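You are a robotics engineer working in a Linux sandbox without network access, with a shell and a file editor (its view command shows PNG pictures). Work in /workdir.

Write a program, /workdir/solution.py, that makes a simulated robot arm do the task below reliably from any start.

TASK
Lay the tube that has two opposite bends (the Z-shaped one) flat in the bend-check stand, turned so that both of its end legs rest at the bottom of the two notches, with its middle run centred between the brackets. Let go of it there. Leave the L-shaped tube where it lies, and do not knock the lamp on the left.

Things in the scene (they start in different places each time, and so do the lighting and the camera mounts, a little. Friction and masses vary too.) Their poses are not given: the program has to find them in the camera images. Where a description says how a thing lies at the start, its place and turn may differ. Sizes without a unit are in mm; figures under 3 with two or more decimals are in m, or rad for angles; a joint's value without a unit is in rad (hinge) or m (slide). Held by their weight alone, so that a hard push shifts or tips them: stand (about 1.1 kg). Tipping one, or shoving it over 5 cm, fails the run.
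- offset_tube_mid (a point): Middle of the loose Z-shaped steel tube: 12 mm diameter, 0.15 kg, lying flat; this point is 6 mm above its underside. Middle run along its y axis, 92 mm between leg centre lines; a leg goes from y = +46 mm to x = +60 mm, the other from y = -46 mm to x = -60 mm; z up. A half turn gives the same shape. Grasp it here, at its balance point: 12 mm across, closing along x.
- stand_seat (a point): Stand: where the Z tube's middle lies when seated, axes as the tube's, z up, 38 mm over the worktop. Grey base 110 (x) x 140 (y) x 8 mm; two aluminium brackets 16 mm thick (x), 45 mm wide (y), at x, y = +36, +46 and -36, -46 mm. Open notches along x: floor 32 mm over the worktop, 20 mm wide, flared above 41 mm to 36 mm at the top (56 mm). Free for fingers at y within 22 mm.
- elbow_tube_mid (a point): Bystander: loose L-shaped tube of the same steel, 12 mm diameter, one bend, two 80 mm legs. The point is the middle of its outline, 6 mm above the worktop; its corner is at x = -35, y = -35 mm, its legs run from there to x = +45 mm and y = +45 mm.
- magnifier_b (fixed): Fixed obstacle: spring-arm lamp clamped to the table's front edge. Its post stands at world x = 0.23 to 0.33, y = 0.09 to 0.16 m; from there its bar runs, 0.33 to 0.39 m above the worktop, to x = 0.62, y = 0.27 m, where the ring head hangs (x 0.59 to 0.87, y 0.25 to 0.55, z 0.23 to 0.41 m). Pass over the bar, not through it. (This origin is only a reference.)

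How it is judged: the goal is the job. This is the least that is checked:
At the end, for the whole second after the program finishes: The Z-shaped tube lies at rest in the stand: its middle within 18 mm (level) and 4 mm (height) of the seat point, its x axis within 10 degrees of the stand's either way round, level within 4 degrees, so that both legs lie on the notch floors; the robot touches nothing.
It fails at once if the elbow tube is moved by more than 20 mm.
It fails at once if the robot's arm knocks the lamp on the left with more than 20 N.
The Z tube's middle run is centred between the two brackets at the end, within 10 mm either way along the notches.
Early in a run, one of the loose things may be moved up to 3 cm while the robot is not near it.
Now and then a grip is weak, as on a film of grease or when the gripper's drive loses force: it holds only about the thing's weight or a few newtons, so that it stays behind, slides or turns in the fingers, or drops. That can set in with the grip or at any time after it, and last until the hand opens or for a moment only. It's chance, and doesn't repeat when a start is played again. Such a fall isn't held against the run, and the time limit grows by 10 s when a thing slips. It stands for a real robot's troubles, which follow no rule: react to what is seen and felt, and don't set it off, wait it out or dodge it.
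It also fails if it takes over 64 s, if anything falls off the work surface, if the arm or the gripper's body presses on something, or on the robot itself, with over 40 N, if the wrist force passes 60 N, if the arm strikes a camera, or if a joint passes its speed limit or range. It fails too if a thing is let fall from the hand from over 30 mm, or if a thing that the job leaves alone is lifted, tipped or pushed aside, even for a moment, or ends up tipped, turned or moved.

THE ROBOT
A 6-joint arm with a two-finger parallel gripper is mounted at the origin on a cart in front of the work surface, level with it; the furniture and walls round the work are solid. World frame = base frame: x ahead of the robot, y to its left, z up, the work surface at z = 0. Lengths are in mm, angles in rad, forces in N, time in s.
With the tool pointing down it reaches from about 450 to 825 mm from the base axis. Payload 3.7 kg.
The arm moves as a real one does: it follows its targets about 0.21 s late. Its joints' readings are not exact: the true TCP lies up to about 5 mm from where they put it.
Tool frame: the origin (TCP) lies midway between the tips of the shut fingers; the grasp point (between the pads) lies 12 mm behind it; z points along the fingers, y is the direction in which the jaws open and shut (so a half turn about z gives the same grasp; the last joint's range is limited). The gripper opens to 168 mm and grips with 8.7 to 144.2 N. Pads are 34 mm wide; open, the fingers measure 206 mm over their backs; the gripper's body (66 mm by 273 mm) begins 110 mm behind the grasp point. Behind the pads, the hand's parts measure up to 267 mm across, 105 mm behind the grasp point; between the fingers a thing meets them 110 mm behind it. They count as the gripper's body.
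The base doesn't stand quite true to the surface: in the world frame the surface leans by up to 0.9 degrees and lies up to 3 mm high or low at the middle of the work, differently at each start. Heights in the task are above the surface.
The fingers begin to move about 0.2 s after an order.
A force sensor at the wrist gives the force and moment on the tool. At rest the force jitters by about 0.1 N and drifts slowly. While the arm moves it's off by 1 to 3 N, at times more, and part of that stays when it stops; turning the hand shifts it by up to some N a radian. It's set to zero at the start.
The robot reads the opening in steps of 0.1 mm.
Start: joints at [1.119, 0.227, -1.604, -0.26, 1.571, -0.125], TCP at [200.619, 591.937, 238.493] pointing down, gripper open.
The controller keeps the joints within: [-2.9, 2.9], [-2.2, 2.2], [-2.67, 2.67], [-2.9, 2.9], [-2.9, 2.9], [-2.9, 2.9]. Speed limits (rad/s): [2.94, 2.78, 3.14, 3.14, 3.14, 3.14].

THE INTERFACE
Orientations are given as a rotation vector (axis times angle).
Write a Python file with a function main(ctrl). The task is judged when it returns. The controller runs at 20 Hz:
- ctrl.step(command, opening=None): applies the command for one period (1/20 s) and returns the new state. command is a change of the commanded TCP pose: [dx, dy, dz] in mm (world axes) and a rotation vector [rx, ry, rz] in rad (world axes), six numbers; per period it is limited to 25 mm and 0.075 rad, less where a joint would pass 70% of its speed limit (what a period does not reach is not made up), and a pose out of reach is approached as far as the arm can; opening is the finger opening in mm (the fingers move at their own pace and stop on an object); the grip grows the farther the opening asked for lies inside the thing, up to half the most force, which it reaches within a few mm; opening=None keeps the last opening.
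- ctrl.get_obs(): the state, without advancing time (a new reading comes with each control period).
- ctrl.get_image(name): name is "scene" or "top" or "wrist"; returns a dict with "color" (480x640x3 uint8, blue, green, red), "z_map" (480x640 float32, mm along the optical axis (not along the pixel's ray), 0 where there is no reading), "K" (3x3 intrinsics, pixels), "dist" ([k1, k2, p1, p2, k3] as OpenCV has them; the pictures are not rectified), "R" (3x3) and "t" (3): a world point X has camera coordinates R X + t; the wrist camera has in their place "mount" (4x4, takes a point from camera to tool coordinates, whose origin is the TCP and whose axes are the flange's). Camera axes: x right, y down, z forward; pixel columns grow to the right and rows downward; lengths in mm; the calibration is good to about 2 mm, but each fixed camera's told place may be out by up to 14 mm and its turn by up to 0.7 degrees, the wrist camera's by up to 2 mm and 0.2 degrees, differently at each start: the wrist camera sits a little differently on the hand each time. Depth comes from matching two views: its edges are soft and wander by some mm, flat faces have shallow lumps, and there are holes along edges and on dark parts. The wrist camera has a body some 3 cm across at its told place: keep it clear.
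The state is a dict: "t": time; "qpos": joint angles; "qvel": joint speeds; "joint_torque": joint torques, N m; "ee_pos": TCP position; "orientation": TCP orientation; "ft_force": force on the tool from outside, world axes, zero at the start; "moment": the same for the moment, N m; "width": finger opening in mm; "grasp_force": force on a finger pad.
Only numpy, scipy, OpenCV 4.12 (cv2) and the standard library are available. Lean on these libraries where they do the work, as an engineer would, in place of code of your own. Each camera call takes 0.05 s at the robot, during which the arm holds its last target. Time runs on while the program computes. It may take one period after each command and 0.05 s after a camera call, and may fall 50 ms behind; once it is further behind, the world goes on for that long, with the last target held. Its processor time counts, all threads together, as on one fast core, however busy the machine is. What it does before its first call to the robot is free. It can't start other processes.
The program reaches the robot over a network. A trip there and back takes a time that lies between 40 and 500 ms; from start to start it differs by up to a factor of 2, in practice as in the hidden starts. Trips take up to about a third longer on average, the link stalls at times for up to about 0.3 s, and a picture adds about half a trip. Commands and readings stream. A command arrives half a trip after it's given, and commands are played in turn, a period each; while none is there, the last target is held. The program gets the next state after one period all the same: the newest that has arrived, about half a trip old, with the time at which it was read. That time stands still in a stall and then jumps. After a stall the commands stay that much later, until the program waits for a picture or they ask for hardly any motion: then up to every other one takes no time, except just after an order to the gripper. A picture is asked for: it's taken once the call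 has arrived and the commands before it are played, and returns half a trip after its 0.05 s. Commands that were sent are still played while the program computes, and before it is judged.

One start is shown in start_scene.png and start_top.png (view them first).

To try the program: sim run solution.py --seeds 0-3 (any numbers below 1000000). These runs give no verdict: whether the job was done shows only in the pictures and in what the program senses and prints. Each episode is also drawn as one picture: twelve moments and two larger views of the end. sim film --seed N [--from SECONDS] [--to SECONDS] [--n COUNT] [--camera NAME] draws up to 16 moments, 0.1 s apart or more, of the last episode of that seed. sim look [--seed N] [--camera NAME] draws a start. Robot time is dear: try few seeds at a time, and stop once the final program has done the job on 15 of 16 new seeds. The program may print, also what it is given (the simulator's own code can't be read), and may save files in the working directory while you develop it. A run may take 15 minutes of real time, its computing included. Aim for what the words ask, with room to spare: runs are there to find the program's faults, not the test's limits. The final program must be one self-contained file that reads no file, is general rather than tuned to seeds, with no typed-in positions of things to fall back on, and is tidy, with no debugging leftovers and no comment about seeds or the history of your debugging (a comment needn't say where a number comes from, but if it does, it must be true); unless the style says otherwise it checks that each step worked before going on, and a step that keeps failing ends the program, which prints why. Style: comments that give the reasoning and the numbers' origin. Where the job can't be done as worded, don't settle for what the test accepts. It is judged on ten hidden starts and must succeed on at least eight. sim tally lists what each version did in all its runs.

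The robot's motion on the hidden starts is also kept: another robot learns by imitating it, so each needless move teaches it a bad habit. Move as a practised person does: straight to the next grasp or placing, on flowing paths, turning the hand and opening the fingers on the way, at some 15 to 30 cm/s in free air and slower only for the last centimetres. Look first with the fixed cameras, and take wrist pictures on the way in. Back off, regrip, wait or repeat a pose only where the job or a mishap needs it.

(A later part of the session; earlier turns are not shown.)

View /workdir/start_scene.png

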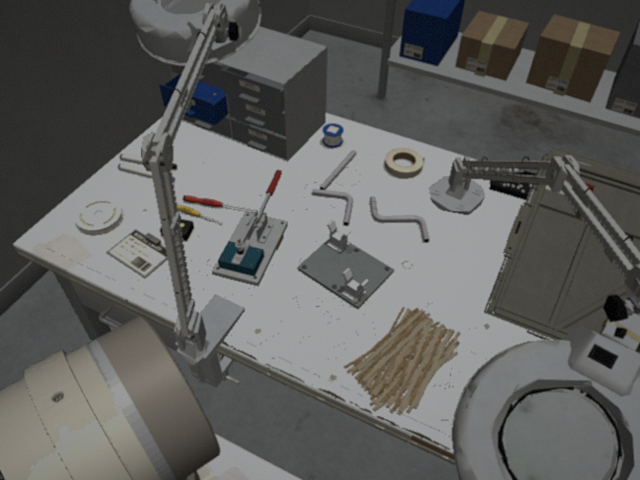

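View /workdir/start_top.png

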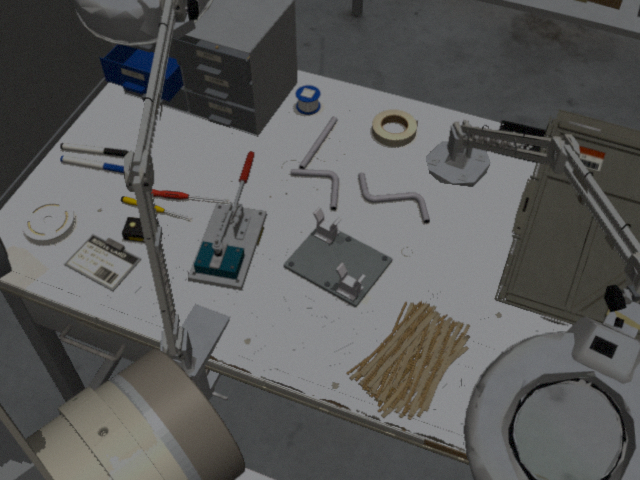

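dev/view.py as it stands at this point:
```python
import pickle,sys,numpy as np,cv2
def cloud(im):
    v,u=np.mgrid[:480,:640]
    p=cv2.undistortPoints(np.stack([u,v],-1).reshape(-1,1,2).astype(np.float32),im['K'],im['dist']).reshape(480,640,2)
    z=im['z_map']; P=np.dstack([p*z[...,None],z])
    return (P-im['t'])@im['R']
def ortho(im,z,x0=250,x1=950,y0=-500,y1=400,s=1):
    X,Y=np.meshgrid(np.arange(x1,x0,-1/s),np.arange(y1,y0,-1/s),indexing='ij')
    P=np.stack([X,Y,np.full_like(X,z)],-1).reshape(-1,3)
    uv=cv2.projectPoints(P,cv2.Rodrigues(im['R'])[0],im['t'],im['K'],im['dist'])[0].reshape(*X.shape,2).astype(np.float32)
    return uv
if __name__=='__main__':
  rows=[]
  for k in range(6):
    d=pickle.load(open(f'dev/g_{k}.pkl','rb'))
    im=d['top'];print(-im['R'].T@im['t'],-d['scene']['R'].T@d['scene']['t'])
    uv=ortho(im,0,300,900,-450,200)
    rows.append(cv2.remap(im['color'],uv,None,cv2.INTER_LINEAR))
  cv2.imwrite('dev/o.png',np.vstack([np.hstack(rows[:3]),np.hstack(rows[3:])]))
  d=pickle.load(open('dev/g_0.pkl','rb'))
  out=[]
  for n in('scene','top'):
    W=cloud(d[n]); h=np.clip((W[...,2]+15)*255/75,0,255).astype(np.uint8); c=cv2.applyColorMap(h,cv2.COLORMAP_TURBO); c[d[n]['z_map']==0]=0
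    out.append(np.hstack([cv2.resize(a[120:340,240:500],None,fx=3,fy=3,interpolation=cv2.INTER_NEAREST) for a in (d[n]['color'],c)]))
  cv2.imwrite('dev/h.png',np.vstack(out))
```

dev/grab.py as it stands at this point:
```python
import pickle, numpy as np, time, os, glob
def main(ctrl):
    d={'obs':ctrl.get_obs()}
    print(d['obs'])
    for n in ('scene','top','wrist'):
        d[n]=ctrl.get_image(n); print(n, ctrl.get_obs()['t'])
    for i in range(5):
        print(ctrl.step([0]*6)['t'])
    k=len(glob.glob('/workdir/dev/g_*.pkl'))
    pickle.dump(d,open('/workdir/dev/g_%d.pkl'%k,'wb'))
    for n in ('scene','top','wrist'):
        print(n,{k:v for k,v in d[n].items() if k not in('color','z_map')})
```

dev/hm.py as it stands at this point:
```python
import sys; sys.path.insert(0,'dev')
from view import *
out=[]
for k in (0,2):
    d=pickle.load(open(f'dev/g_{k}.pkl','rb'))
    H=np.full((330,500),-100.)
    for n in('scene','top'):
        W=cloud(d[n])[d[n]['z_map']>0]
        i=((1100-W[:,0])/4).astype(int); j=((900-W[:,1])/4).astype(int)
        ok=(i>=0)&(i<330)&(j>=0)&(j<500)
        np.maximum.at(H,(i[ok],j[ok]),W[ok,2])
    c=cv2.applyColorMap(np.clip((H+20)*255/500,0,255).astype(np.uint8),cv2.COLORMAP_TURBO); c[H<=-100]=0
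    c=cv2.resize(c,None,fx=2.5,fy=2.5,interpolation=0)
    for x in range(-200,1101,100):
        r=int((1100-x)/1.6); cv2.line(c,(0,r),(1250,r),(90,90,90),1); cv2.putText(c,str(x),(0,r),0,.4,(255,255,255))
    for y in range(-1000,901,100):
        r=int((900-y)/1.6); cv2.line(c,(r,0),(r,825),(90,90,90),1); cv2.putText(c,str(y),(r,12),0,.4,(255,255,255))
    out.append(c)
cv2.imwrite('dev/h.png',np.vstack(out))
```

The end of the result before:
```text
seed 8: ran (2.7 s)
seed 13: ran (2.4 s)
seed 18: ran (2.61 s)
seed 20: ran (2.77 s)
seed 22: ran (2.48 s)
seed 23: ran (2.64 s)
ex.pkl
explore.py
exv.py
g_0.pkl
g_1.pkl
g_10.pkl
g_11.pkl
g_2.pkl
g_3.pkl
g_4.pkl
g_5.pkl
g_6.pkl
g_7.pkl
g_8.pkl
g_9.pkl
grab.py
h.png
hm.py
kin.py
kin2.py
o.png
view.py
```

```bash
cd /workdir; cat > dev/per.py <<'E'
import cv2, numpy as np
from scipy.spatial import cKDTree
from scipy.spatial.transform import Rotation
from scipy.optimize import least_squares, minimize

TUBE_R=6.
def rot_z(a):
    c,s=np.cos(a),np.sin(a); return np.array([[c,-s,0],[s,c,0],[0,0,1.]])
def rays(im,step=1):
    v,u=np.mgrid[:480:step,:640:step].astype(np.float32)
    return cv2.undistortPoints(np.dstack([u,v]).reshape(-1,1,2),im['K'],im['dist']).reshape(*u.shape,2)
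def sharpen(z):
    k=np.ones((7,7),np.uint8)
    near=cv2.erode(np.where(z>0,z,np.float32(1e4)),k); far=cv2.dilate(z,k)
    edge=far-near>40
    out=np.where(edge,np.where(z-near<far-z,near,far),z)
    return out
def fit_plane(P):
    A=np.c_[P[:,:2],np.ones(len(P))]
    h,e=np.histogram(P[:,2],np.arange(-40,41,4)); c=np.array([0,0,e[h.argmax()]+2])
    for tol in (10,6,4,3,3):
        k=abs(P[:,2]-A@c)<tol; c=np.linalg.lstsq(A[k],P[k,2],rcond=None)[0]
    return c
AREA=np.array([[400,-330],[880,330.]])
class Fixed:
    def __init__(s,im):
        s.im=im; r=rays(im); z=sharpen(im['z_map'])
        P=np.dstack([r*z[...,None],z]); R,t=im['R'],im['t']
        W=(P-t)@R
        m=(z>0)&(W[...,:2]>AREA[0]).all(-1)&(W[...,:2]<AREA[1]).all(-1)
        c=fit_plane(W[m][::5])
        mid=AREA.mean(0); p0=np.r_[mid,mid@c[:2]+c[2]]
        L=Rotation.align_vectors([[0,0,1]],[[-c[0],-c[1],1]])[0].as_matrix()
        s.R=R@L.T; s.t=t+R@p0-s.R@np.r_[mid,0]
        s.W=(P-s.t)@s.R; s.ok=z>0
    def project(s,X):
        C=X@s.R.T+s.t; p=C[...,:2]/C[...,2:]
        k=s.im['dist']; r2=(p**2).sum(-1,keepdims=True)
        return (p*(1+k[0]*r2+k[1]*r2**2)*np.diag(s.im['K'])[:2]+s.im['K'][:2,2]).astype(np.float32)
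    def plan(s,img,z,cell):
        X,Y=np.meshgrid(np.arange(AREA[0,0],AREA[1,0],cell),np.arange(AREA[0,1],AREA[1,1],cell),indexing='ij')
        return cv2.remap(img,s.project(np.dstack([X,Y,np.full_like(X,z)])),None,cv2.INTER_LINEAR,borderMode=cv2.BORDER_REPLICATE)
CELL=2.
def shifted(a,d):
    return cv2.warpAffine(a,np.float32([[1,0,d[1]/CELL],[0,1,d[0]/CELL]]),a.shape[::-1],flags=cv2.WARP_INVERSE_MAP|cv2.INTER_NEAREST)
def along(a,u,length):
    n=int(length/CELL/2)+1; k=np.zeros((2*n+1,2*n+1),np.float32)
    e=u[::-1]*length/CELL/2
    cv2.line(k,np.round((n-e)*16).astype(int),np.round((n+e)*16).astype(int),1,1,8,4)
    return cv2.filter2D(a,-1,k/k.sum())
def edge_maps(v,z,N):
    g=np.log(v.plan(v.im['color'],z,CELL).astype(np.float32)+5)
    g=cv2.GaussianBlur(g.mean(-1),(0,0),.5)
    gx,gy=cv2.Sobel(g,-1,0,1,scale=1/8),cv2.Sobel(g,-1,1,0,scale=1/8)
    out=[]
    for i in range(N):
        a=np.pi*i/N;c,s=np.float32([np.cos(a),np.sin(a)])
        u=np.array([c,s]); across=along(-s*gx+c*gy,u,8); al=along(abs(c*gx+s*gy),u,8)
        out.append(np.clip((abs(across)-al)/.03,0,1))
    return out
def peaks(S,n):
    best=S.max(0);arg=S.argmax(0);out=[]
    for _ in range(n):
        i,j=np.unravel_index(best.argmax(),best.shape)
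        out.append((float(best[i,j]),AREA[0]+CELL*np.array([i,j]),np.pi*arg[i,j]/len(S)))
        cv2.circle(best,(int(j),int(i)),int(25/CELL),-9,-1)
    return out
def find_tube(v,E):
    N=len(E); U=[np.array([np.cos(np.pi*i/N),np.sin(np.pi*i/N)]) for i in range(N)]
    low=(v.plan(np.where(v.ok,v.W[...,2],0).astype(np.float32),TUBE_R,CELL)<22).astype(np.float32)
    ridge=[]
    for e,u in zip(E,U):
        n=np.array([-u[1],u[0]]); e=along(e,u,28)
        a,b=shifted(e,6.5*n),shifted(e,-6.5*n)
        out=np.minimum(shifted(e,16*n),shifted(e,-16*n))+.5*np.maximum(shifted(e,20*n),shifted(e,-20*n))
        ridge.append(((a+b)/2+np.minimum(a,b))/2*along(low,u,28)-.5*out)
    S=[]
    for i in range(N):
        x=U[i];y=np.array([-x[1],x[0]]);leg,run=ridge[i],ridge[(i+N//2)%N]
        parts=[(shifted(run,18*y)+shifted(run,-18*y))/2]+[(shifted(leg,s*(46*y+28*x))+shifted(leg,s*(46*y+45*x)))/2 for s in(1,-1)]
        beyond=sum(np.maximum(0,shifted(leg,s*(46*y+80*x)))+np.maximum(0,shifted(run,s*70*y)) for s in (1,-1))
        S.append((sum(parts)/3+np.minimum.reduce(parts))/2-.2*beyond)
    return peaks(np.array(S),3)
def find_stand(v,E):
    N=len(E);P=v.W[v.ok]; P=P[(P[:,2]>24)]
    ij=((P[:,:2]-AREA[0])/CELL+.5).astype(int);k=(ij>=0).all(1)&(ij<E[0].shape).all(1);ij,P=ij[k],P[k]
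    occ=np.zeros(E[0].shape,np.float32);occ[ij[:,0],ij[:,1]]=1
    occ=cv2.morphologyEx(occ,cv2.MORPH_CLOSE,np.ones((3,3)))
    br=cv2.blur(occ,(11,11)); free=cv2.blur(occ,(21,21))
    S=[]
    for i in range(N):
        a=np.pi*i/N;x=np.array([np.cos(a),np.sin(a)]);y=np.array([-x[1],x[0]])
        ex,ey=along(E[i],x,90),along(E[(i+N//2)%N],y,120)
        rim=sum(shifted(ex,s*70*y)+shifted(ey,s*55*x) for s in(1,-1))/4
        b=np.minimum(*[shifted(br,s*(36*x+46*y)) for s in(1,-1)])
        f=np.maximum.reduce([free]+[shifted(free,s*(36*x-40*y)) for s in(1,-1)])
        S.append(.5*rim+.5*np.minimum(b/.5,1)-f)
    return peaks(np.array(S),2)
if __name__=='__main__':
    import pickle,time,glob
    tiles=[]
    for k in range(len(glob.glob('dev/g_*.pkl'))):
        d=pickle.load(open(f'dev/g_{k}.pkl','rb'))
        for n in('top','scene'):
            t0=time.process_time();v=Fixed(d[n]);t1=time.process_time();E=edge_maps(v,6,36);T=find_tube(v,E);t2=time.process_time();S=find_stand(v,E);t3=time.process_time()
            f=lambda L:' | '.join('%.2f (%d,%d) %d'%(s,*p,np.degrees(a)) for s,p,a in L)
            print(k,n[:3],f(T),'  STAND',f(S),'  t %.2f %.2f %.2f'%(t1-t0,t2-t1,t3-t2))
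            if n=='top':
                im=v.plan(d[n]['color'],6,1.5)
                for (s,p,a),pts in((T[0],[[60,46],[0,46],[0,-46],[-60,-46]]),(S[0],[[55,70],[-55,70],[-55,-70],[55,-70],[55,70]])):
                    q=(np.array(pts)@rot_z(a)[:2,:2].T+p-AREA[0])/1.5;cv2.polylines(im,[q[:,::-1].round().astype(np.int32)],False,(0,0,255))
                tiles.append(im[::-1,::-1])
    cv2.imwrite('dev/h.png',np.vstack([np.hstack(tiles[i:i+4]) for i in range(0,len(tiles)-3,4)]))
E
OMP_NUM_THREADS=1 python3 dev/per.py
```

View /workdir/dev/h.png

```text
0 top 0.83 (664,74) 74 | 0.35 (620,86) 155 | 0.35 (836,140) 10   STAND 0.95 (570,-12) 165 | 0.72 (584,10) 160   t 0.16 0.58 0.68
0 sce 0.80 (644,72) 74 | 0.42 (790,-196) 95 | 0.36 (542,116) 105   STAND 0.96 (550,-14) 165 | 0.64 (598,100) 45   t 0.10 0.53 0.68
1 top 0.97 (646,20) 59 | 0.42 (478,304) 115 | 0.38 (478,-142) 74   STAND 0.96 (502,-36) 0 | 0.59 (674,288) 105   t 0.10 0.56 0.75
1 sce 0.93 (660,10) 59 | 0.47 (460,282) 95 | 0.46 (490,-160) 74   STAND 0.96 (510,-48) 0 | 0.62 (834,-86) 10   t 0.11 0.77 0.73
2 top 0.58 (656,184) 10 | 0.45 (618,192) 95 | 0.39 (814,-188) 100   STAND 0.98 (540,-84) 165 | 0.66 (550,-62) 165   t 0.12 0.57 0.62
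2 sce 0.58 (642,196) 10 | 0.41 (800,-182) 95 | 0.40 (480,-182) 170   STAND 0.97 (526,-72) 165 | 0.71 (536,-50) 165   t 0.10 0.51 0.64
3 top 0.92 (696,26) 149 | 0.42 (816,150) 175 | 0.31 (778,200) 80   STAND 0.96 (494,-20) 5 | 0.65 (490,96) 74   t 0.11 0.53 0.74
3 sce 0.91 (690,32) 149 | 0.43 (800,-188) 105 | 0.42 (812,164) 0   STAND 0.97 (490,-10) 5 | 0.72 (488,14) 5   t 0.11 0.59 0.86
4 top 0.79 (612,34) 175 | 0.38 (688,-144) 105 | 0.36 (600,182) 85   STAND 0.64 (460,88) 59 | 0.61 (450,66) 59   t 0.10 0.52 0.63
4 sce 0.80 (598,38) 170 | 0.41 (688,-142) 105 | 0.39 (796,-190) 105   STAND 0.62 (460,92) 59 | 0.61 (440,72) 70   t 0.10 0.57 0.72
5 top 0.90 (646,-156) 50 | 0.32 (828,126) 14 | 0.32 (488,158) 5   STAND 0.92 (454,-12) 170 | 0.68 (466,86) 65   t 0.09 0.52 0.64
5 sce 0.90 (648,-148) 50 | 0.45 (808,-190) 105 | 0.36 (490,158) 0   STAND 0.93 (454,-8) 175 | 0.68 (458,16) 170   t 0.11 0.53 0.67
6 top 0.88 (596,-94) 115 | 0.78 (662,52) 165 | 0.32 (494,172) 5   STAND 0.66 (472,96) 59 | 0.63 (458,76) 54   t 0.10 0.52 0.68
6 sce 0.87 (594,-108) 109 | 0.78 (660,38) 165 | 0.35 (808,-198) 105   STAND 0.63 (464,76) 65 | 0.60 (454,54) 59   t 0.11 0.50 0.65
7 top 0.82 (666,138) 95 | 0.53 (806,0) 145 | 0.31 (500,166) 0   STAND 0.94 (570,-92) 175 | 0.68 (578,-68) 170   t 0.10 0.56 0.76
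7 sce 0.86 (658,134) 95 | 0.55 (796,-6) 145 | 0.40 (806,-194) 105   STAND 0.97 (560,-96) 175 | 0.67 (570,-74) 170   t 0.11 0.71 0.75
8 top 0.86 (670,-46) 74 | 0.41 (816,142) 0 | 0.39 (448,106) 80   STAND 0.85 (446,-14) 0 | 0.62 (460,84) 59   t 0.10 0.71 0.81
8 sce 0.84 (664,-56) 74 | 0.41 (826,144) 5 | 0.39 (452,106) 80   STAND 0.85 (448,-16) 0 | 0.64 (464,80) 65   t 0.10 0.60 0.76
9 top 0.89 (572,-140) 74 | 0.34 (828,126) 14 | 0.32 (776,196) 85   STAND 0.82 (432,-32) 10 | 0.60 (450,74) 45   t 0.11 0.63 0.76
9 sce 0.84 (586,-134) 74 | 0.37 (464,272) 105 | 0.34 (814,-200) 95   STAND 0.83 (444,-28) 10 | 0.58 (444,84) 54   t 0.10 0.66 0.87
10 top 0.77 (616,-174) 80 | 0.41 (816,150) 175 | 0.36 (480,308) 119   STAND 0.90 (454,-14) 5 | 0.64 (470,80) 65   t 0.11 0.74 0.75
10 sce 0.83 (604,-158) 80 | 0.41 (800,-188) 105 | 0.39 (812,168) 0   STAND 0.85 (446,-2) 5 | 0.61 (460,98) 59   t 0.10 0.57 0.79
11 top 0.81 (690,-124) 14 | 0.45 (548,108) 115 | 0.43 (514,-196) 170   STAND 0.98 (568,-84) 0 | 0.56 (570,-60) 5   t 0.11 0.61 0.77
11 sce 0.80 (680,-104) 14 | 0.43 (812,158) 0 | 0.42 (796,-192) 105   STAND 0.97 (556,-68) 0 | 0.67 (562,-44) 0   t 0.10 0.68 0.83
```

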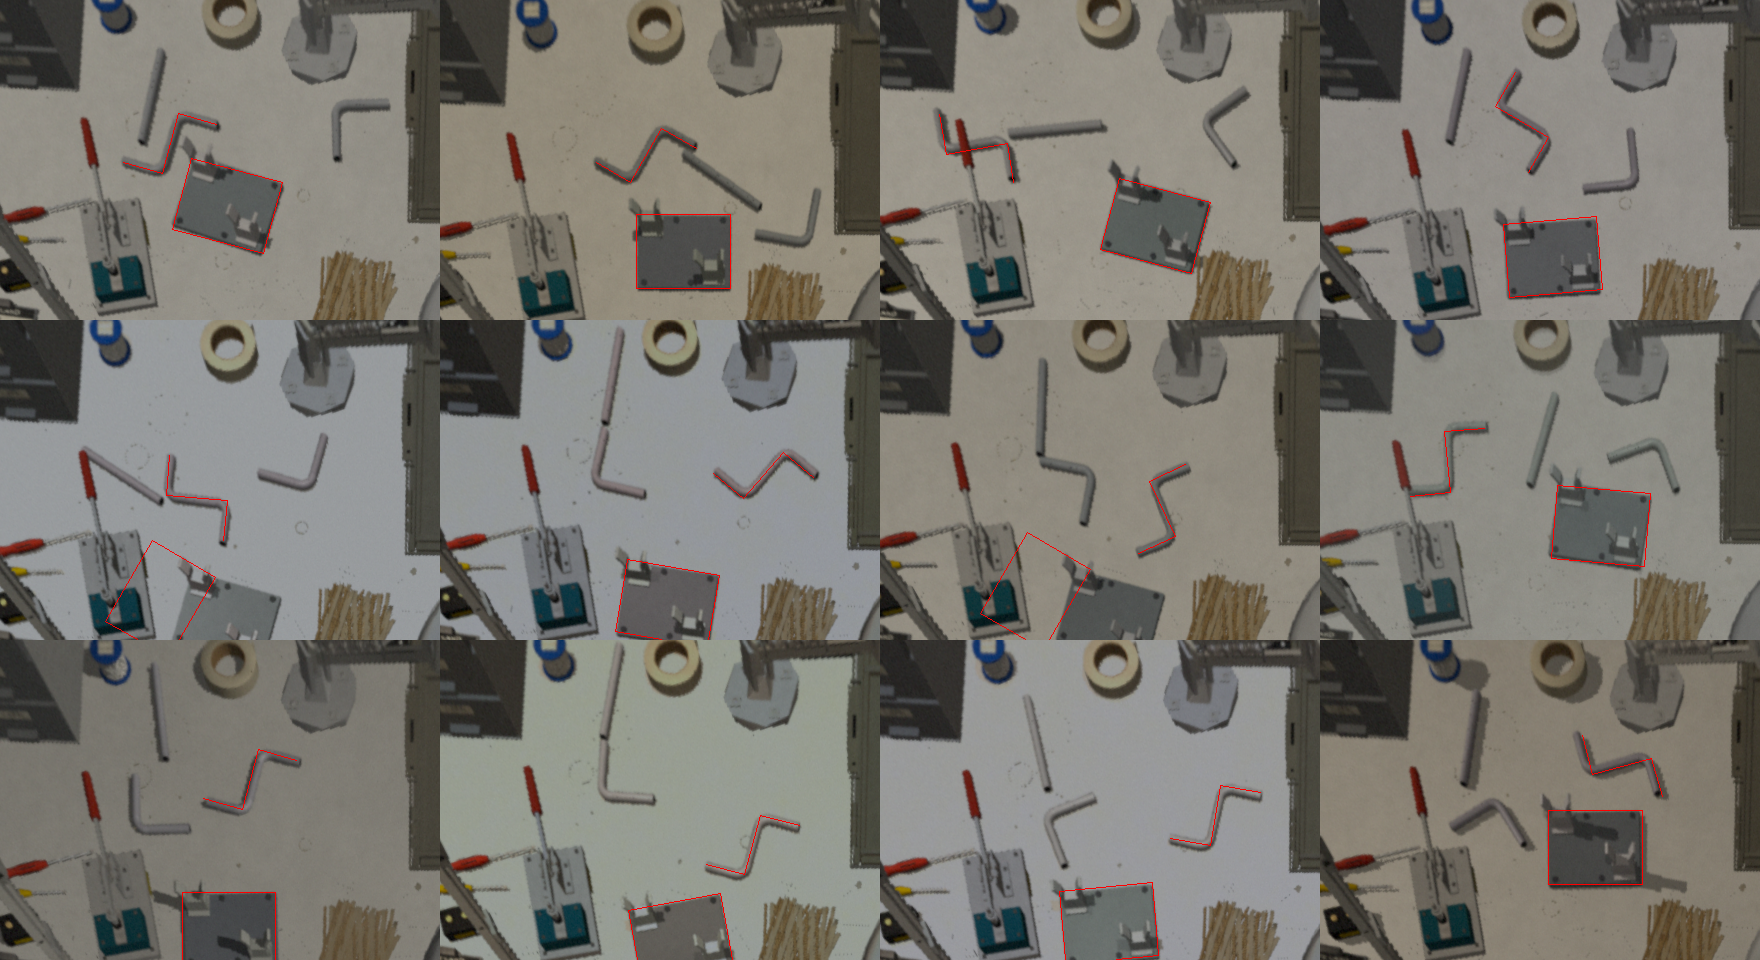

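```bash
cd /workdir; sed -i 's/AREA=np.array(\[\[400,-330\],\[880,330.\]\])/AREA=np.array([[320,-300],[840,300.]])/' dev/per.py; cat > dev/col.py <<'E'
import sys; sys.path.insert(0,'dev')
from per import *
import pickle
def box(x,y,z,step=16):
    ax=[np.linspace(a,b,int((b-a)/step)+2) for a,b in(x,y,z)]
    G=np.stack(np.meshgrid(*ax,indexing='ij'),-1); m=np.ones(G.shape[:3],bool);m[1:-1,1:-1,1:-1]=False
    return G[m]
BODY=box((-33,33),(-137,137),(-262,-118))
def down(y): return rot_z(y)@np.diag([1,-1,-1.])
def arm(p,R):
    W=p-320*R[:,2]; q1=np.arctan2(W[1],W[0])-np.arcsin(78/np.hypot(*W[:2]))
    lat=np.array([-np.sin(q1),np.cos(q1),0]);rad=np.array([np.cos(q1),np.sin(q1),0])
    a=np.cross(R[:,2],lat);a/=np.linalg.norm(a); j4=W-230*a-78*lat
    return dict(wr=(np.linspace(W-230*a,W,12),42),j4=(np.linspace(j4-40*lat,j4+80*lat,8),52),head=(np.array([W,W+30*R[:,2],W-30*R[:,2]]),48))
def obst(v):
    P=v.W[v.ok];P=P[(P[:,2]>35)&(P[:,2]<480)&(P[:,0]>150)&(P[:,0]<950)&(abs(P[:,1])<500)]
    _,i=np.unique((P//5).astype(int)@[1,1000,1000000],return_index=True);P=P[i]
    T=cKDTree(P);n=T.query_ball_point(P,12,return_length=True)
    return P[n>=6]
def clear(T,p,R):
    d={'body':T.query(BODY@R.T+p)[0].min(),'cam':T.query(R@[94.5,-5,-220]+p)[0]-22}
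    for k,(c,r) in arm(p,R).items(): d[k]=T.query(c)[0].min()-r
    return d
if __name__=='__main__':
  for k in range(12):
    d=pickle.load(open(f'dev/g_{k}.pkl','rb'))
    v=Fixed(d['top']);E=edge_maps(v,6,36);t=find_tube(v,E)[0];s=find_stand(v,E)[0];P=obst(v);T=cKDTree(P)
    for nm,o,zs in(('tube',t,(2,60,120)),('stand',s,(34,100))):
      for f in(1,-1):
        print(k,nm,o[1],int(np.degrees(o[2]+f*np.pi/2)),[min((int(b),a) for a,b in clear(T,np.r_[o[1],z],down(o[2]+f*np.pi/2)).items()) for z in zs])
    if k==0:
        for yaw in(0,30,60,90,120,150):
            print('yaw',yaw)
            for x in(700,660,620,580):
                print(x,[int(max(min(clear(T,np.array([x,y,2.]),down(np.radians(yaw+f))).values()) for f in(0,180))) for y in range(200,-201,-25)])
        v2=Fixed(d['scene']);P2=obst(v2)+[20,2,0];out=[]
        for a,b in((0,1),(2,1),(2,0)):
            im=np.full((1000,1000,3),255,np.uint8)
            for Q,c in((P,(0,0,255)),(P2,(255,0,0))):
                u=(500-Q[:,1]) if b==1 else Q[:,0]; w=999-Q[:,a]*(1 if a==0 else 2)
                for uu,ww in zip(u.astype(int),w.astype(int)): cv2.circle(im,(int(uu),int(ww)),1,c,-1)
            out.append(im)
        cv2.imwrite('dev/h.png',np.hstack(out[:2]))
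E
python3 dev/col.py
```

View /workdir/dev/h.png

```text
0 tube [664.  74.] 165 [(16, 'body'), (16, 'body'), (30, 'body')]
0 tube [664.  74.] -15 [(16, 'body'), (16, 'body'), (30, 'body')]
0 stand [570. -12.] 255 [(51, 'j4'), (59, 'j4')]
0 stand [570. -12.] 75 [(51, 'j4'), (59, 'j4')]
yaw 0
700 [-14, 1, 1, 1, 1, 6, 23, 43, 41, 19, 2, 1, 0, 1, 0, 0, 1]
660 [-17, -4, 10, 15, 34, 35, 47, 59, 64, 44, 23, 3, 2, 2, 0, 0, 1]
620 [-20, -13, -1, 8, 19, 32, 44, 57, 67, 66, 45, 25, 6, 5, 1, 1, 1]
580 [-38, -37, -27, -15, -1, 11, 25, 39, 53, 68, 69, 53, 41, 19, 1, 4, 1]
yaw 30
700 [-14, 1, 15, 21, 38, 58, 59, 56, 37, 18, 1, 1, 1, 2, 1, 1, 1]
660 [-17, -4, 10, 21, 34, 49, 58, 60, 56, 37, 16, 1, 1, 1, 1, 1, 1]
620 [-20, -13, -1, 8, 19, 32, 44, 57, 71, 57, 37, 18, 1, 1, 2, 0, 1]
580 [-38, -37, -27, -15, -1, 11, 25, 39, 53, 68, 61, 41, 20, 1, 2, 0, 1]
yaw 60
700 [-14, 1, 17, 32, 47, 60, 66, 66, 44, 27, 11, 2, 2, 2, 1, 1, 1]
660 [-17, -4, 10, 21, 34, 49, 63, 74, 57, 39, 20, 2, 3, 1, 2, 1, 1]
620 [-20, -13, -1, 8, 19, 32, 44, 57, 71, 59, 38, 18, 2, 2, 2, 2, 2]
580 [-38, -37, -27, -15, -1, 11, 25, 39, 53, 68, 63, 42, 21, 1, 2, 3, 1]
yaw 90
700 [-14, 0, 16, 32, 47, 62, 74, 74, 73, 73, 56, 36, 20, 4, 1, 2, 2]
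660 [-17, -4, 10, 21, 34, 49, 63, 69, 68, 68, 56, 36, 20, 1, 1, 2, 1]
620 [-20, -13, -1, 8, 19, 32, 44, 57, 68, 68, 68, 52, 34, 13, 2, 1, 0]
580 [-38, -37, -27, -15, -1, 11, 25, 39, 53, 68, 68, 71, 52, 33, 13, 2, 1]
yaw 120
700 [-14, 1, 2, 1, 3, 28, 52, 74, 76, 83, 89, 72, 52, 34, 14, 1, 0]
660 [-17, -4, 1, 1, 5, 28, 53, 68, 69, 74, 80, 89, 71, 51, 32, 12, 0]
620 [-20, -13, -1, 8, 19, 32, 44, 57, 69, 69, 75, 80, 89, 69, 52, 32, 11]
580 [-38, -37, -27, -15, -1, 11, 25, 39, 53, 68, 69, 76, 81, 90, 73, 51, 32]
yaw 150
700 [-14, 1, 1, 1, 1, 1, 20, 43, 67, 64, 43, 23, 4, 0, 1, 0, 0]
660 [-17, -4, 1, 1, 2, 19, 40, 61, 74, 77, 66, 48, 36, 17, 4, 2, 1]
620 [-20, -13, -1, 8, 19, 32, 44, 57, 71, 74, 74, 75, 56, 36, 16, 6, 4]
580 [-38, -37, -27, -15, -1, 11, 25, 39, 53, 68, 71, 74, 74, 56, 41, 29, 15]
1 tube [646.  20.] 149 [(79, 'body'), (84, 'body'), (104, 'body')]
1 tube [646.  20.] -30 [(79, 'body'), (84, 'body'), (104, 'body')]
1 stand [502. -36.] 90 [(66, 'j4'), (79, 'j4')]
1 stand [502. -36.] -90 [(66, 'j4'), (79, 'j4')]
2 tube [656. 184.] 100 [(-8, 'j4'), (-20, 'j4'), (-9, 'cam')]
2 tube [656. 184.] -80 [(-8, 'j4'), (-20, 'j4'), (18, 'j4')]
2 stand [538. -84.] 255 [(68, 'body'), (77, 'body')]
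2 stand [538. -84.] 75 [(68, 'body'), (77, 'body')]
3 tube [696.  26.] 239 [(67, 'body'), (86, 'j4'), (103, 'j4')]
3 tube [696.  26.] 59 [(67, 'body'), (86, 'j4'), (103, 'j4')]
3 stand [492. -18.] 95 [(40, 'j4'), (52, 'j4')]
3 stand [492. -18.] -85 [(40, 'j4'), (52, 'j4')]
4 tube [612.  34.] 265 [(60, 'j4'), (57, 'j4'), (75, 'j4')]
4 tube [612.  34.] 85 [(60, 'j4'), (57, 'j4'), (75, 'j4')]
4 stand [428. -12.] 255 [(60, 'wr'), (70, 'body')]
4 stand [428. -12.] 75 [(60, 'wr'), (70, 'body')]
5 tube [ 652. -162.] 140 [(4, 'body'), (4, 'body'), (3, 'body')]
5 tube [ 652. -162.] -40 [(4, 'body'), (4, 'body'), (3, 'body')]
5 stand [452. -14.] 265 [(55, 'j4'), (69, 'j4')]
5 stand [452. -14.] 85 [(55, 'j4'), (69, 'j4')]
6 tube [596. -94.] 205 [(4, 'body'), (4, 'body'), (16, 'body')]
6 tube [596. -94.] 24 [(4, 'body'), (4, 'body'), (16, 'body')]
6 stand [432. -18.] 255 [(74, 'wr'), (84, 'body')]
6 stand [432. -18.] 75 [(74, 'wr'), (84, 'body')]
7 tube [666. 138.] 185 [(16, 'body'), (1, 'body'), (2, 'body')]
7 tube [666. 138.] 4 [(16, 'body'), (1, 'body'), (2, 'body')]
7 stand [572. -92.] 260 [(39, 'body'), (59, 'body')]
7 stand [572. -92.] 80 [(39, 'body'), (59, 'body')]
8 tube [670. -46.] 165 [(33, 'body'), (33, 'body'), (48, 'body')]
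8 tube [670. -46.] -15 [(33, 'body'), (33, 'body'), (48, 'body')]
8 stand [442. -14.] 90 [(53, 'j4'), (66, 'j4')]
8 stand [442. -14.] -90 [(53, 'j4'), (66, 'j4')]
9 tube [ 572. -140.] 165 [(24, 'body'), (16, 'body'), (15, 'body')]
9 tube [ 572. -140.] -15 [(24, 'body'), (16, 'body'), (15, 'body')]
9 stand [432. -32.] 100 [(66, 'j4'), (81, 'j4')]
9 stand [432. -32.] -80 [(66, 'j4'), (81, 'j4')]
10 tube [ 612. -172.] 175 [(1, 'body'), (1, 'body'), (2, 'body')]
10 tube [ 612. -172.] -4 [(1, 'body'), (1, 'body'), (2, 'body')]
10 stand [452. -16.] 95 [(52, 'j4'), (61, 'j4')]
10 stand [452. -16.] -85 [(52, 'j4'), (61, 'j4')]
11 tube [ 690. -124.] 105 [(29, 'body'), (49, 'body'), (77, 'body')]
11 tube [ 690. -124.] -75 [(17, 'cam'), (49, 'body'), (77, 'body')]
11 stand [568. -84.] 90 [(76, 'body'), (95, 'j4')]
11 stand [568. -84.] -90 [(76, 'body'), (95, 'j4')]
```

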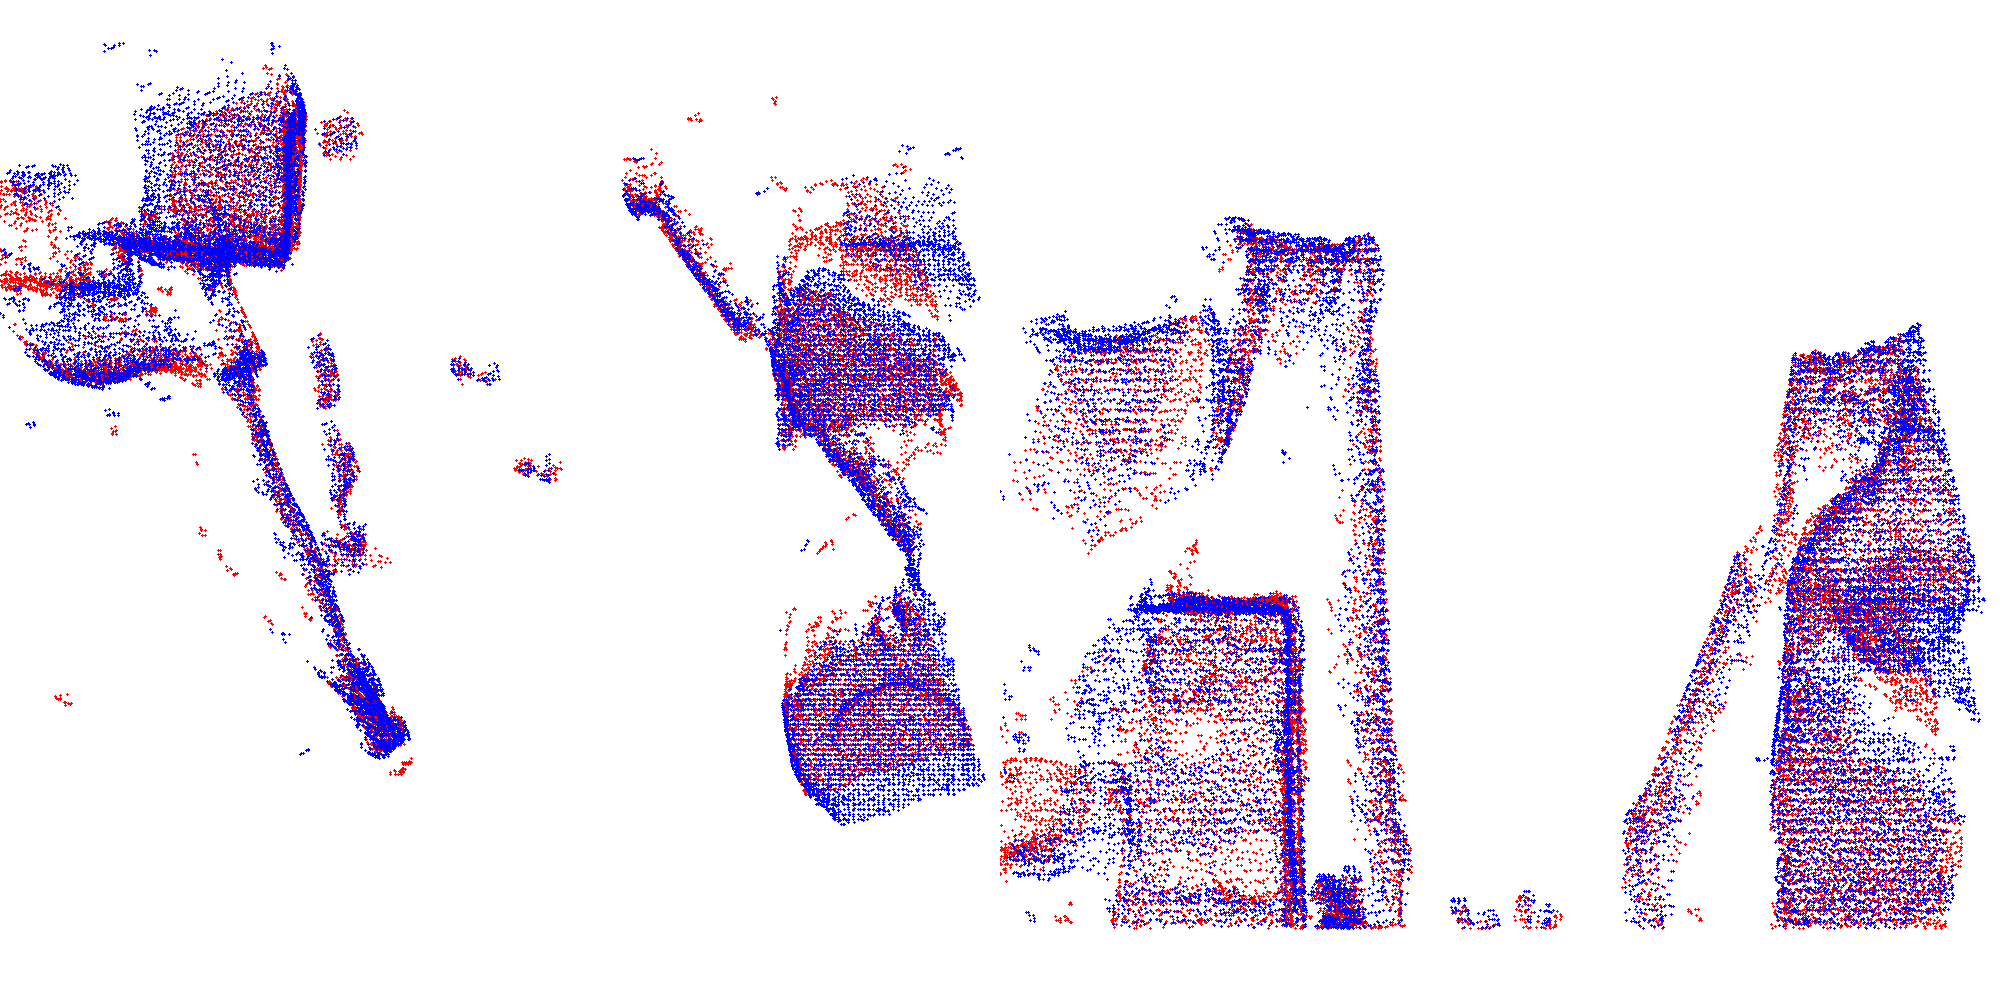

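```bash
cd /workdir; cat > dev/stat.py <<'E'
import sys; sys.path.append('dev')
from col import *
d=pickle.load(open('dev/g_0.pkl','rb'))
P=obst(Fixed(d['top']))+[0,8,0]
a=np.linspace(0,6.28,200);ring=np.vstack([np.c_[730+140*np.cos(a),400+150*np.sin(a),np.full(200,z)] for z in range(230,411,5)])
P=np.vstack([P,ring]);P=P[P[:,2]>100]
from scipy import ndimage
o=np.array([100,-500,0]);G=np.ones((170,200,120),bool);i=((P-o)/5+.5).astype(int);i=i[(i>=0).all(1)&(i<G.shape).all(1)];G[tuple(i.T)]=0
D=ndimage.distance_transform_edt(G)*5
class T:
    def query(X):
        i=np.clip(((X-o)/5+.5).astype(int),0,np.array(D.shape)-1);return D[i[...,0],i[...,1],i[...,2]],0
rng=np.random.default_rng(0);res=[]
def best(p,yaw,pit,sh,offs=(0,)):
    b=-99
    for f in(0,np.pi):
        R0=rot_z(yaw+f)
        for pi in pit:
            R=R0@Rotation.from_euler('y',pi,degrees=True).as_matrix()@np.diag([1,-1,-1.])
            for s in sh:
              for of in offs:
                q=np.r_[p,3+17*abs(np.sin(np.radians(pi)))]+s*R0[:,1]+of*R0[:,0]
                b=max(b,min(min(clear(T,q+[0,0,h],R).values()) for h in(0,25)))
                if b>35:return b
    return b
while len(res)<200:
    r=rng.uniform(590,705);az=np.radians(rng.uniform(-16,16));p=r*np.array([np.cos(az),np.sin(az)]);yaw=rng.uniform(0,np.pi)
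    if p[1]>70 and p[0]<635: continue
    P15=(0,8,-8,15,-15);P30=P15+(22,-22,30,-30);S=lambda m:[0]+[k*s for s in range(15,m+1,15) for k in(1,-1)]
    R0=rot_z(yaw)[:2,:2]
    leg=max(best(p+s*R0@[46,-38],yaw+np.pi/2,P30,[0]) for s in(1,-1))
    res.append([*p,np.degrees(yaw),best(p,yaw,[0],[0]),best(p,yaw,P15,[0]),best(p,yaw,P30,[0]),best(p,yaw,P30,S(15)),best(p,yaw,P30,S(30)),best(p,yaw,P30,S(60)),best(p,yaw,[0],S(60)),best(p,yaw,P15,S(60)),leg])
res=np.array(res);np.set_printoptions(precision=2,suppress=True,linewidth=150)
print('vert p15 p30 p30s15 p30s30 p30s60 s60 p15s60 leg')
for m in(10,15,25):print(m,(res[:,3:]>=m).mean(0))
print(res[res[:,5]<20].round())
E
mv dev/stat.py dev/gstat.py; time python3 dev/gstat.py
cat > dev/mount.py <<'E'
import sys; sys.path.append('dev')
from view import *
np.set_printoptions(precision=2,suppress=True,linewidth=170)
out=[]
for k in range(12):
    p=pickle.load(open(f'dev/g_{k}.pkl','rb'))['wrist'];M=np.linalg.inv(p['mount']);p['R']=M[:3,:3];p['t']=M[:3,3];X=cloud(p)
    def face(s0,s1,y0,y1,x):
        m=(p['z_map']>0)&(-X[...,2]>s0)&(-X[...,2]<s1)&(abs(X[...,1])>y0)&(abs(X[...,1])<y1)&(abs(X[...,0]-x)<5);return np.median(X[m][:,0])
    def inner(sg):
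        m=(p['z_map']>0)&(-X[...,2]>10)&(-X[...,2]<60)&(abs(X[...,0])<9)&(abs(sg*X[...,1]-84)<6);return np.median(X[m][:,1])
    print(k,p['mount'][:3,3],p['K'][0,0].round(1),np.array([face(140,160,0,50,33),face(8,30,90,99,17),inner(1),inner(-1)]))
    im=cv2.resize(p['color'],None,fx=4,fy=4,interpolation=cv2.INTER_CUBIC)
    pts=np.array([[17,s*y,0] for s in(1,-1) for y in(84,100)],float)
    uv=cv2.projectPoints(pts,cv2.Rodrigues(p['R'])[0],p['t'],p['K'],p['dist'])[0][:,0]
    for u in uv: cv2.circle(im,tuple(((u+.5)*4).astype(int).tolist()),3,(0,0,255),-1)
    out.append(np.hstack([im[int(u[1]*4)-60:int(u[1]*4)+140,int(u[0]*4)-170:int(u[0]*4)+170] for u in uv[[2,0]]]))
cv2.imwrite('dev/h.png',np.vstack([np.hstack(out[i:i+2]) for i in range(0,12,2)])*1)
E
python3 dev/mount.py
```

View /workdir/dev/h.png

```text
vert p15 p30 p30s15 p30s30 p30s60 s60 p15s60 leg
10 [0.69 0.8  0.85 0.91 0.94 0.97 0.91 0.95 0.94]
15 [0.65 0.77 0.83 0.89 0.93 0.97 0.9  0.95 0.93]
25 [0.58 0.72 0.8  0.83 0.89 0.94 0.84 0.93 0.93]
[[ 687.  122.    0.    0.    5.    5.   17.   26.   39.   27.   39.   43.]
 [ 674. -102.    9.    0.    0.   15.   21.   27.   36.   11.   25.   67.]
 [ 628. -107.   16.    0.    5.   17.   31.   44.   38.   38.   38.   96.]
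 [ 673.  180.    3.  -14.    0.    0.    0.    0.    8.    5.    8.   48.]
 [ 665.  183.  172.  -16.    0.    0.    0.    0.    0.    0.    0.   51.]
 [ 649.  -88.   44.    0.    0.    0.   11.   21.   42.   42.   42.   97.]
 [ 684. -106.   22.    0.    0.    5.    5.    5.   22.    5.   11.   79.]
 [ 646.  127.   26.   15.   15.   15.   25.   36.   43.   43.   43.   46.]
 [ 701.  -72.   33.    0.    0.    7.    7.   11.   31.   29.   29.  107.]
 [ 681.  165.  135.   -4.    0.    0.    0.    0.   17.    0.    5.   36.]
 [ 682.  -97.   25.    0.    0.    5.    5.    5.   25.   15.   18.   91.]
 [ 656. -154.   71.    0.    0.    0.    0.    5.   19.    0.    5.   49.]
 [ 660.  156.   23.    0.    7.    7.   15.   19.   43.   25.   43.   36.]
 [ 648.  152.   12.   -0.    0.    0.    7.   14.   33.   27.   33.   35.]
 [ 663.  108.  144.    0.    0.   10.   21.   35.   42.   42.   42.   74.]
 [ 660.  120.  177.    0.    7.    7.   18.   26.   42.   42.   42.   61.]
 [ 639. -147.   70.    0.    0.    0.    5.   11.   35.    0.   17.   37.]
 [ 641.  113.  179.   10.   10.   10.   25.   37.   37.   37.   37.   55.]
 [ 667.  -64.   32.    0.    0.    0.   11.   25.   38.   38.   38.  102.]
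 [ 655. -156.   63.    0.    0.    0.    0.    0.    7.    0.    0.   46.]
 [ 658. -155.   77.    0.    0.    7.    7.    9.   23.    0.    7.   54.]
 [ 578. -164.   58.    0.    0.    0.    5.   17.   39.   27.   34.   53.]
 [ 691.  132.  140.    0.    0.    0.    7.   15.   40.   21.   23.   64.]
 [ 639.  -87.   28.    0.    0.    5.   17.   30.   47.   47.   47.  103.]
 [ 696.  -44.   30.    0.    0.   11.   15.   28.   39.   39.   39.  101.]
 [ 674.  151.    9.    0.    0.    0.    8.   15.   33.   22.   33.   46.]
 [ 650. -113.   21.    0.    0.    0.   10.   22.   40.   16.   27.   86.]
 [ 684.  155.  173.    0.    0.    0.    0.    0.   21.    5.   21.   45.]
 [ 681. -127.   27.    0.    0.    0.    0.    0.    5.    0.    0.   68.]
 [ 623.  -97.   51.    0.    0.    7.   22.   34.   49.   49.   49.   83.]
 [ 662. -144.   45.    0.    0.    0.    0.    0.    0.    0.    0.   45.]
 [ 672.  148.   14.    0.    5.    5.   12.   19.   38.   25.   38.   45.]
 [ 631. -132.   66.    0.    0.    5.   12.   19.   40.   11.   30.   44.]
 [ 627.  -90.   53.    0.    5.   15.   26.   35.   38.   38.   38.   76.]
 [ 675. -181.   12.    0.    0.    0.    0.    0.    5.    0.    0.   36.]
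 [ 695.   84.  164.    0.    7.    8.   21.   36.   41.   41.   41.   97.]]
0 [  94.51   -5.08 -220.53] 499.0 [ 32.43  15.88  88.63 -86.04]
1 [  94.51   -5.08 -220.53] 499.0 [ 32.89  16.3   86.95 -87.34]
2 [  94.52   -5.08 -220.53] 499.0 [ 32.19  15.63  88.08 -85.7 ]
3 [  94.51   -5.08 -220.53] 499.0 [ 34.06  17.87  87.61 -85.43]
4 [  94.51   -5.08 -220.53] 499.0 [ 34.29  17.82  87.39 -85.64]
5 [  94.52   -5.08 -220.53] 499.0 [ 34.67  18.51  88.35 -85.57]
6 [  94.52   -5.08 -220.53] 499.0 [ 32.07  15.74  88.32 -86.58]
7 [  94.52   -5.08 -220.52] 499.0 [ 33.59  17.56  88.12 -84.54]
8 [  94.51   -5.08 -220.53] 499.0 [ 33.12  16.55  88.65 -87.11]
9 [  94.52   -5.08 -220.53] 499.0 [ 33.18  17.1   87.31 -86.6 ]
10 [  94.51   -5.07 -220.53] 499.0 [ 32.44  16.29  88.54 -86.3 ]
11 [  94.51   -5.08 -220.53] 499.0 [ 33.04  16.42  87.98 -85.98]

real	0m23.907s
user	0m23.623s
sys	0m0.726s
```

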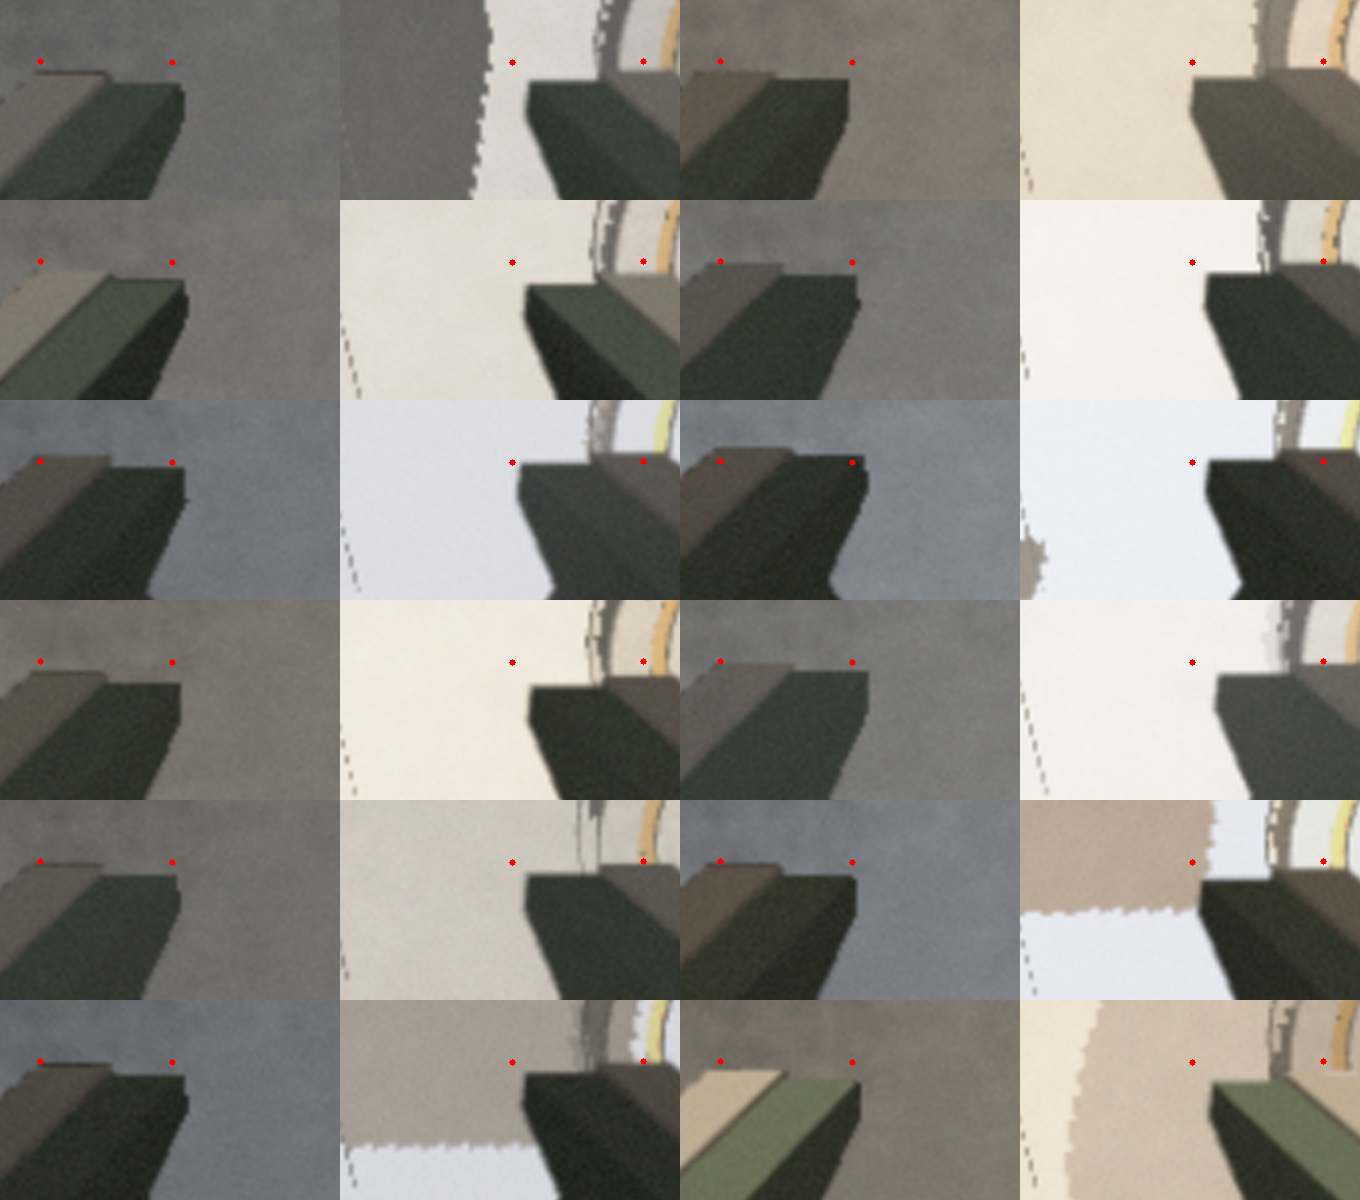

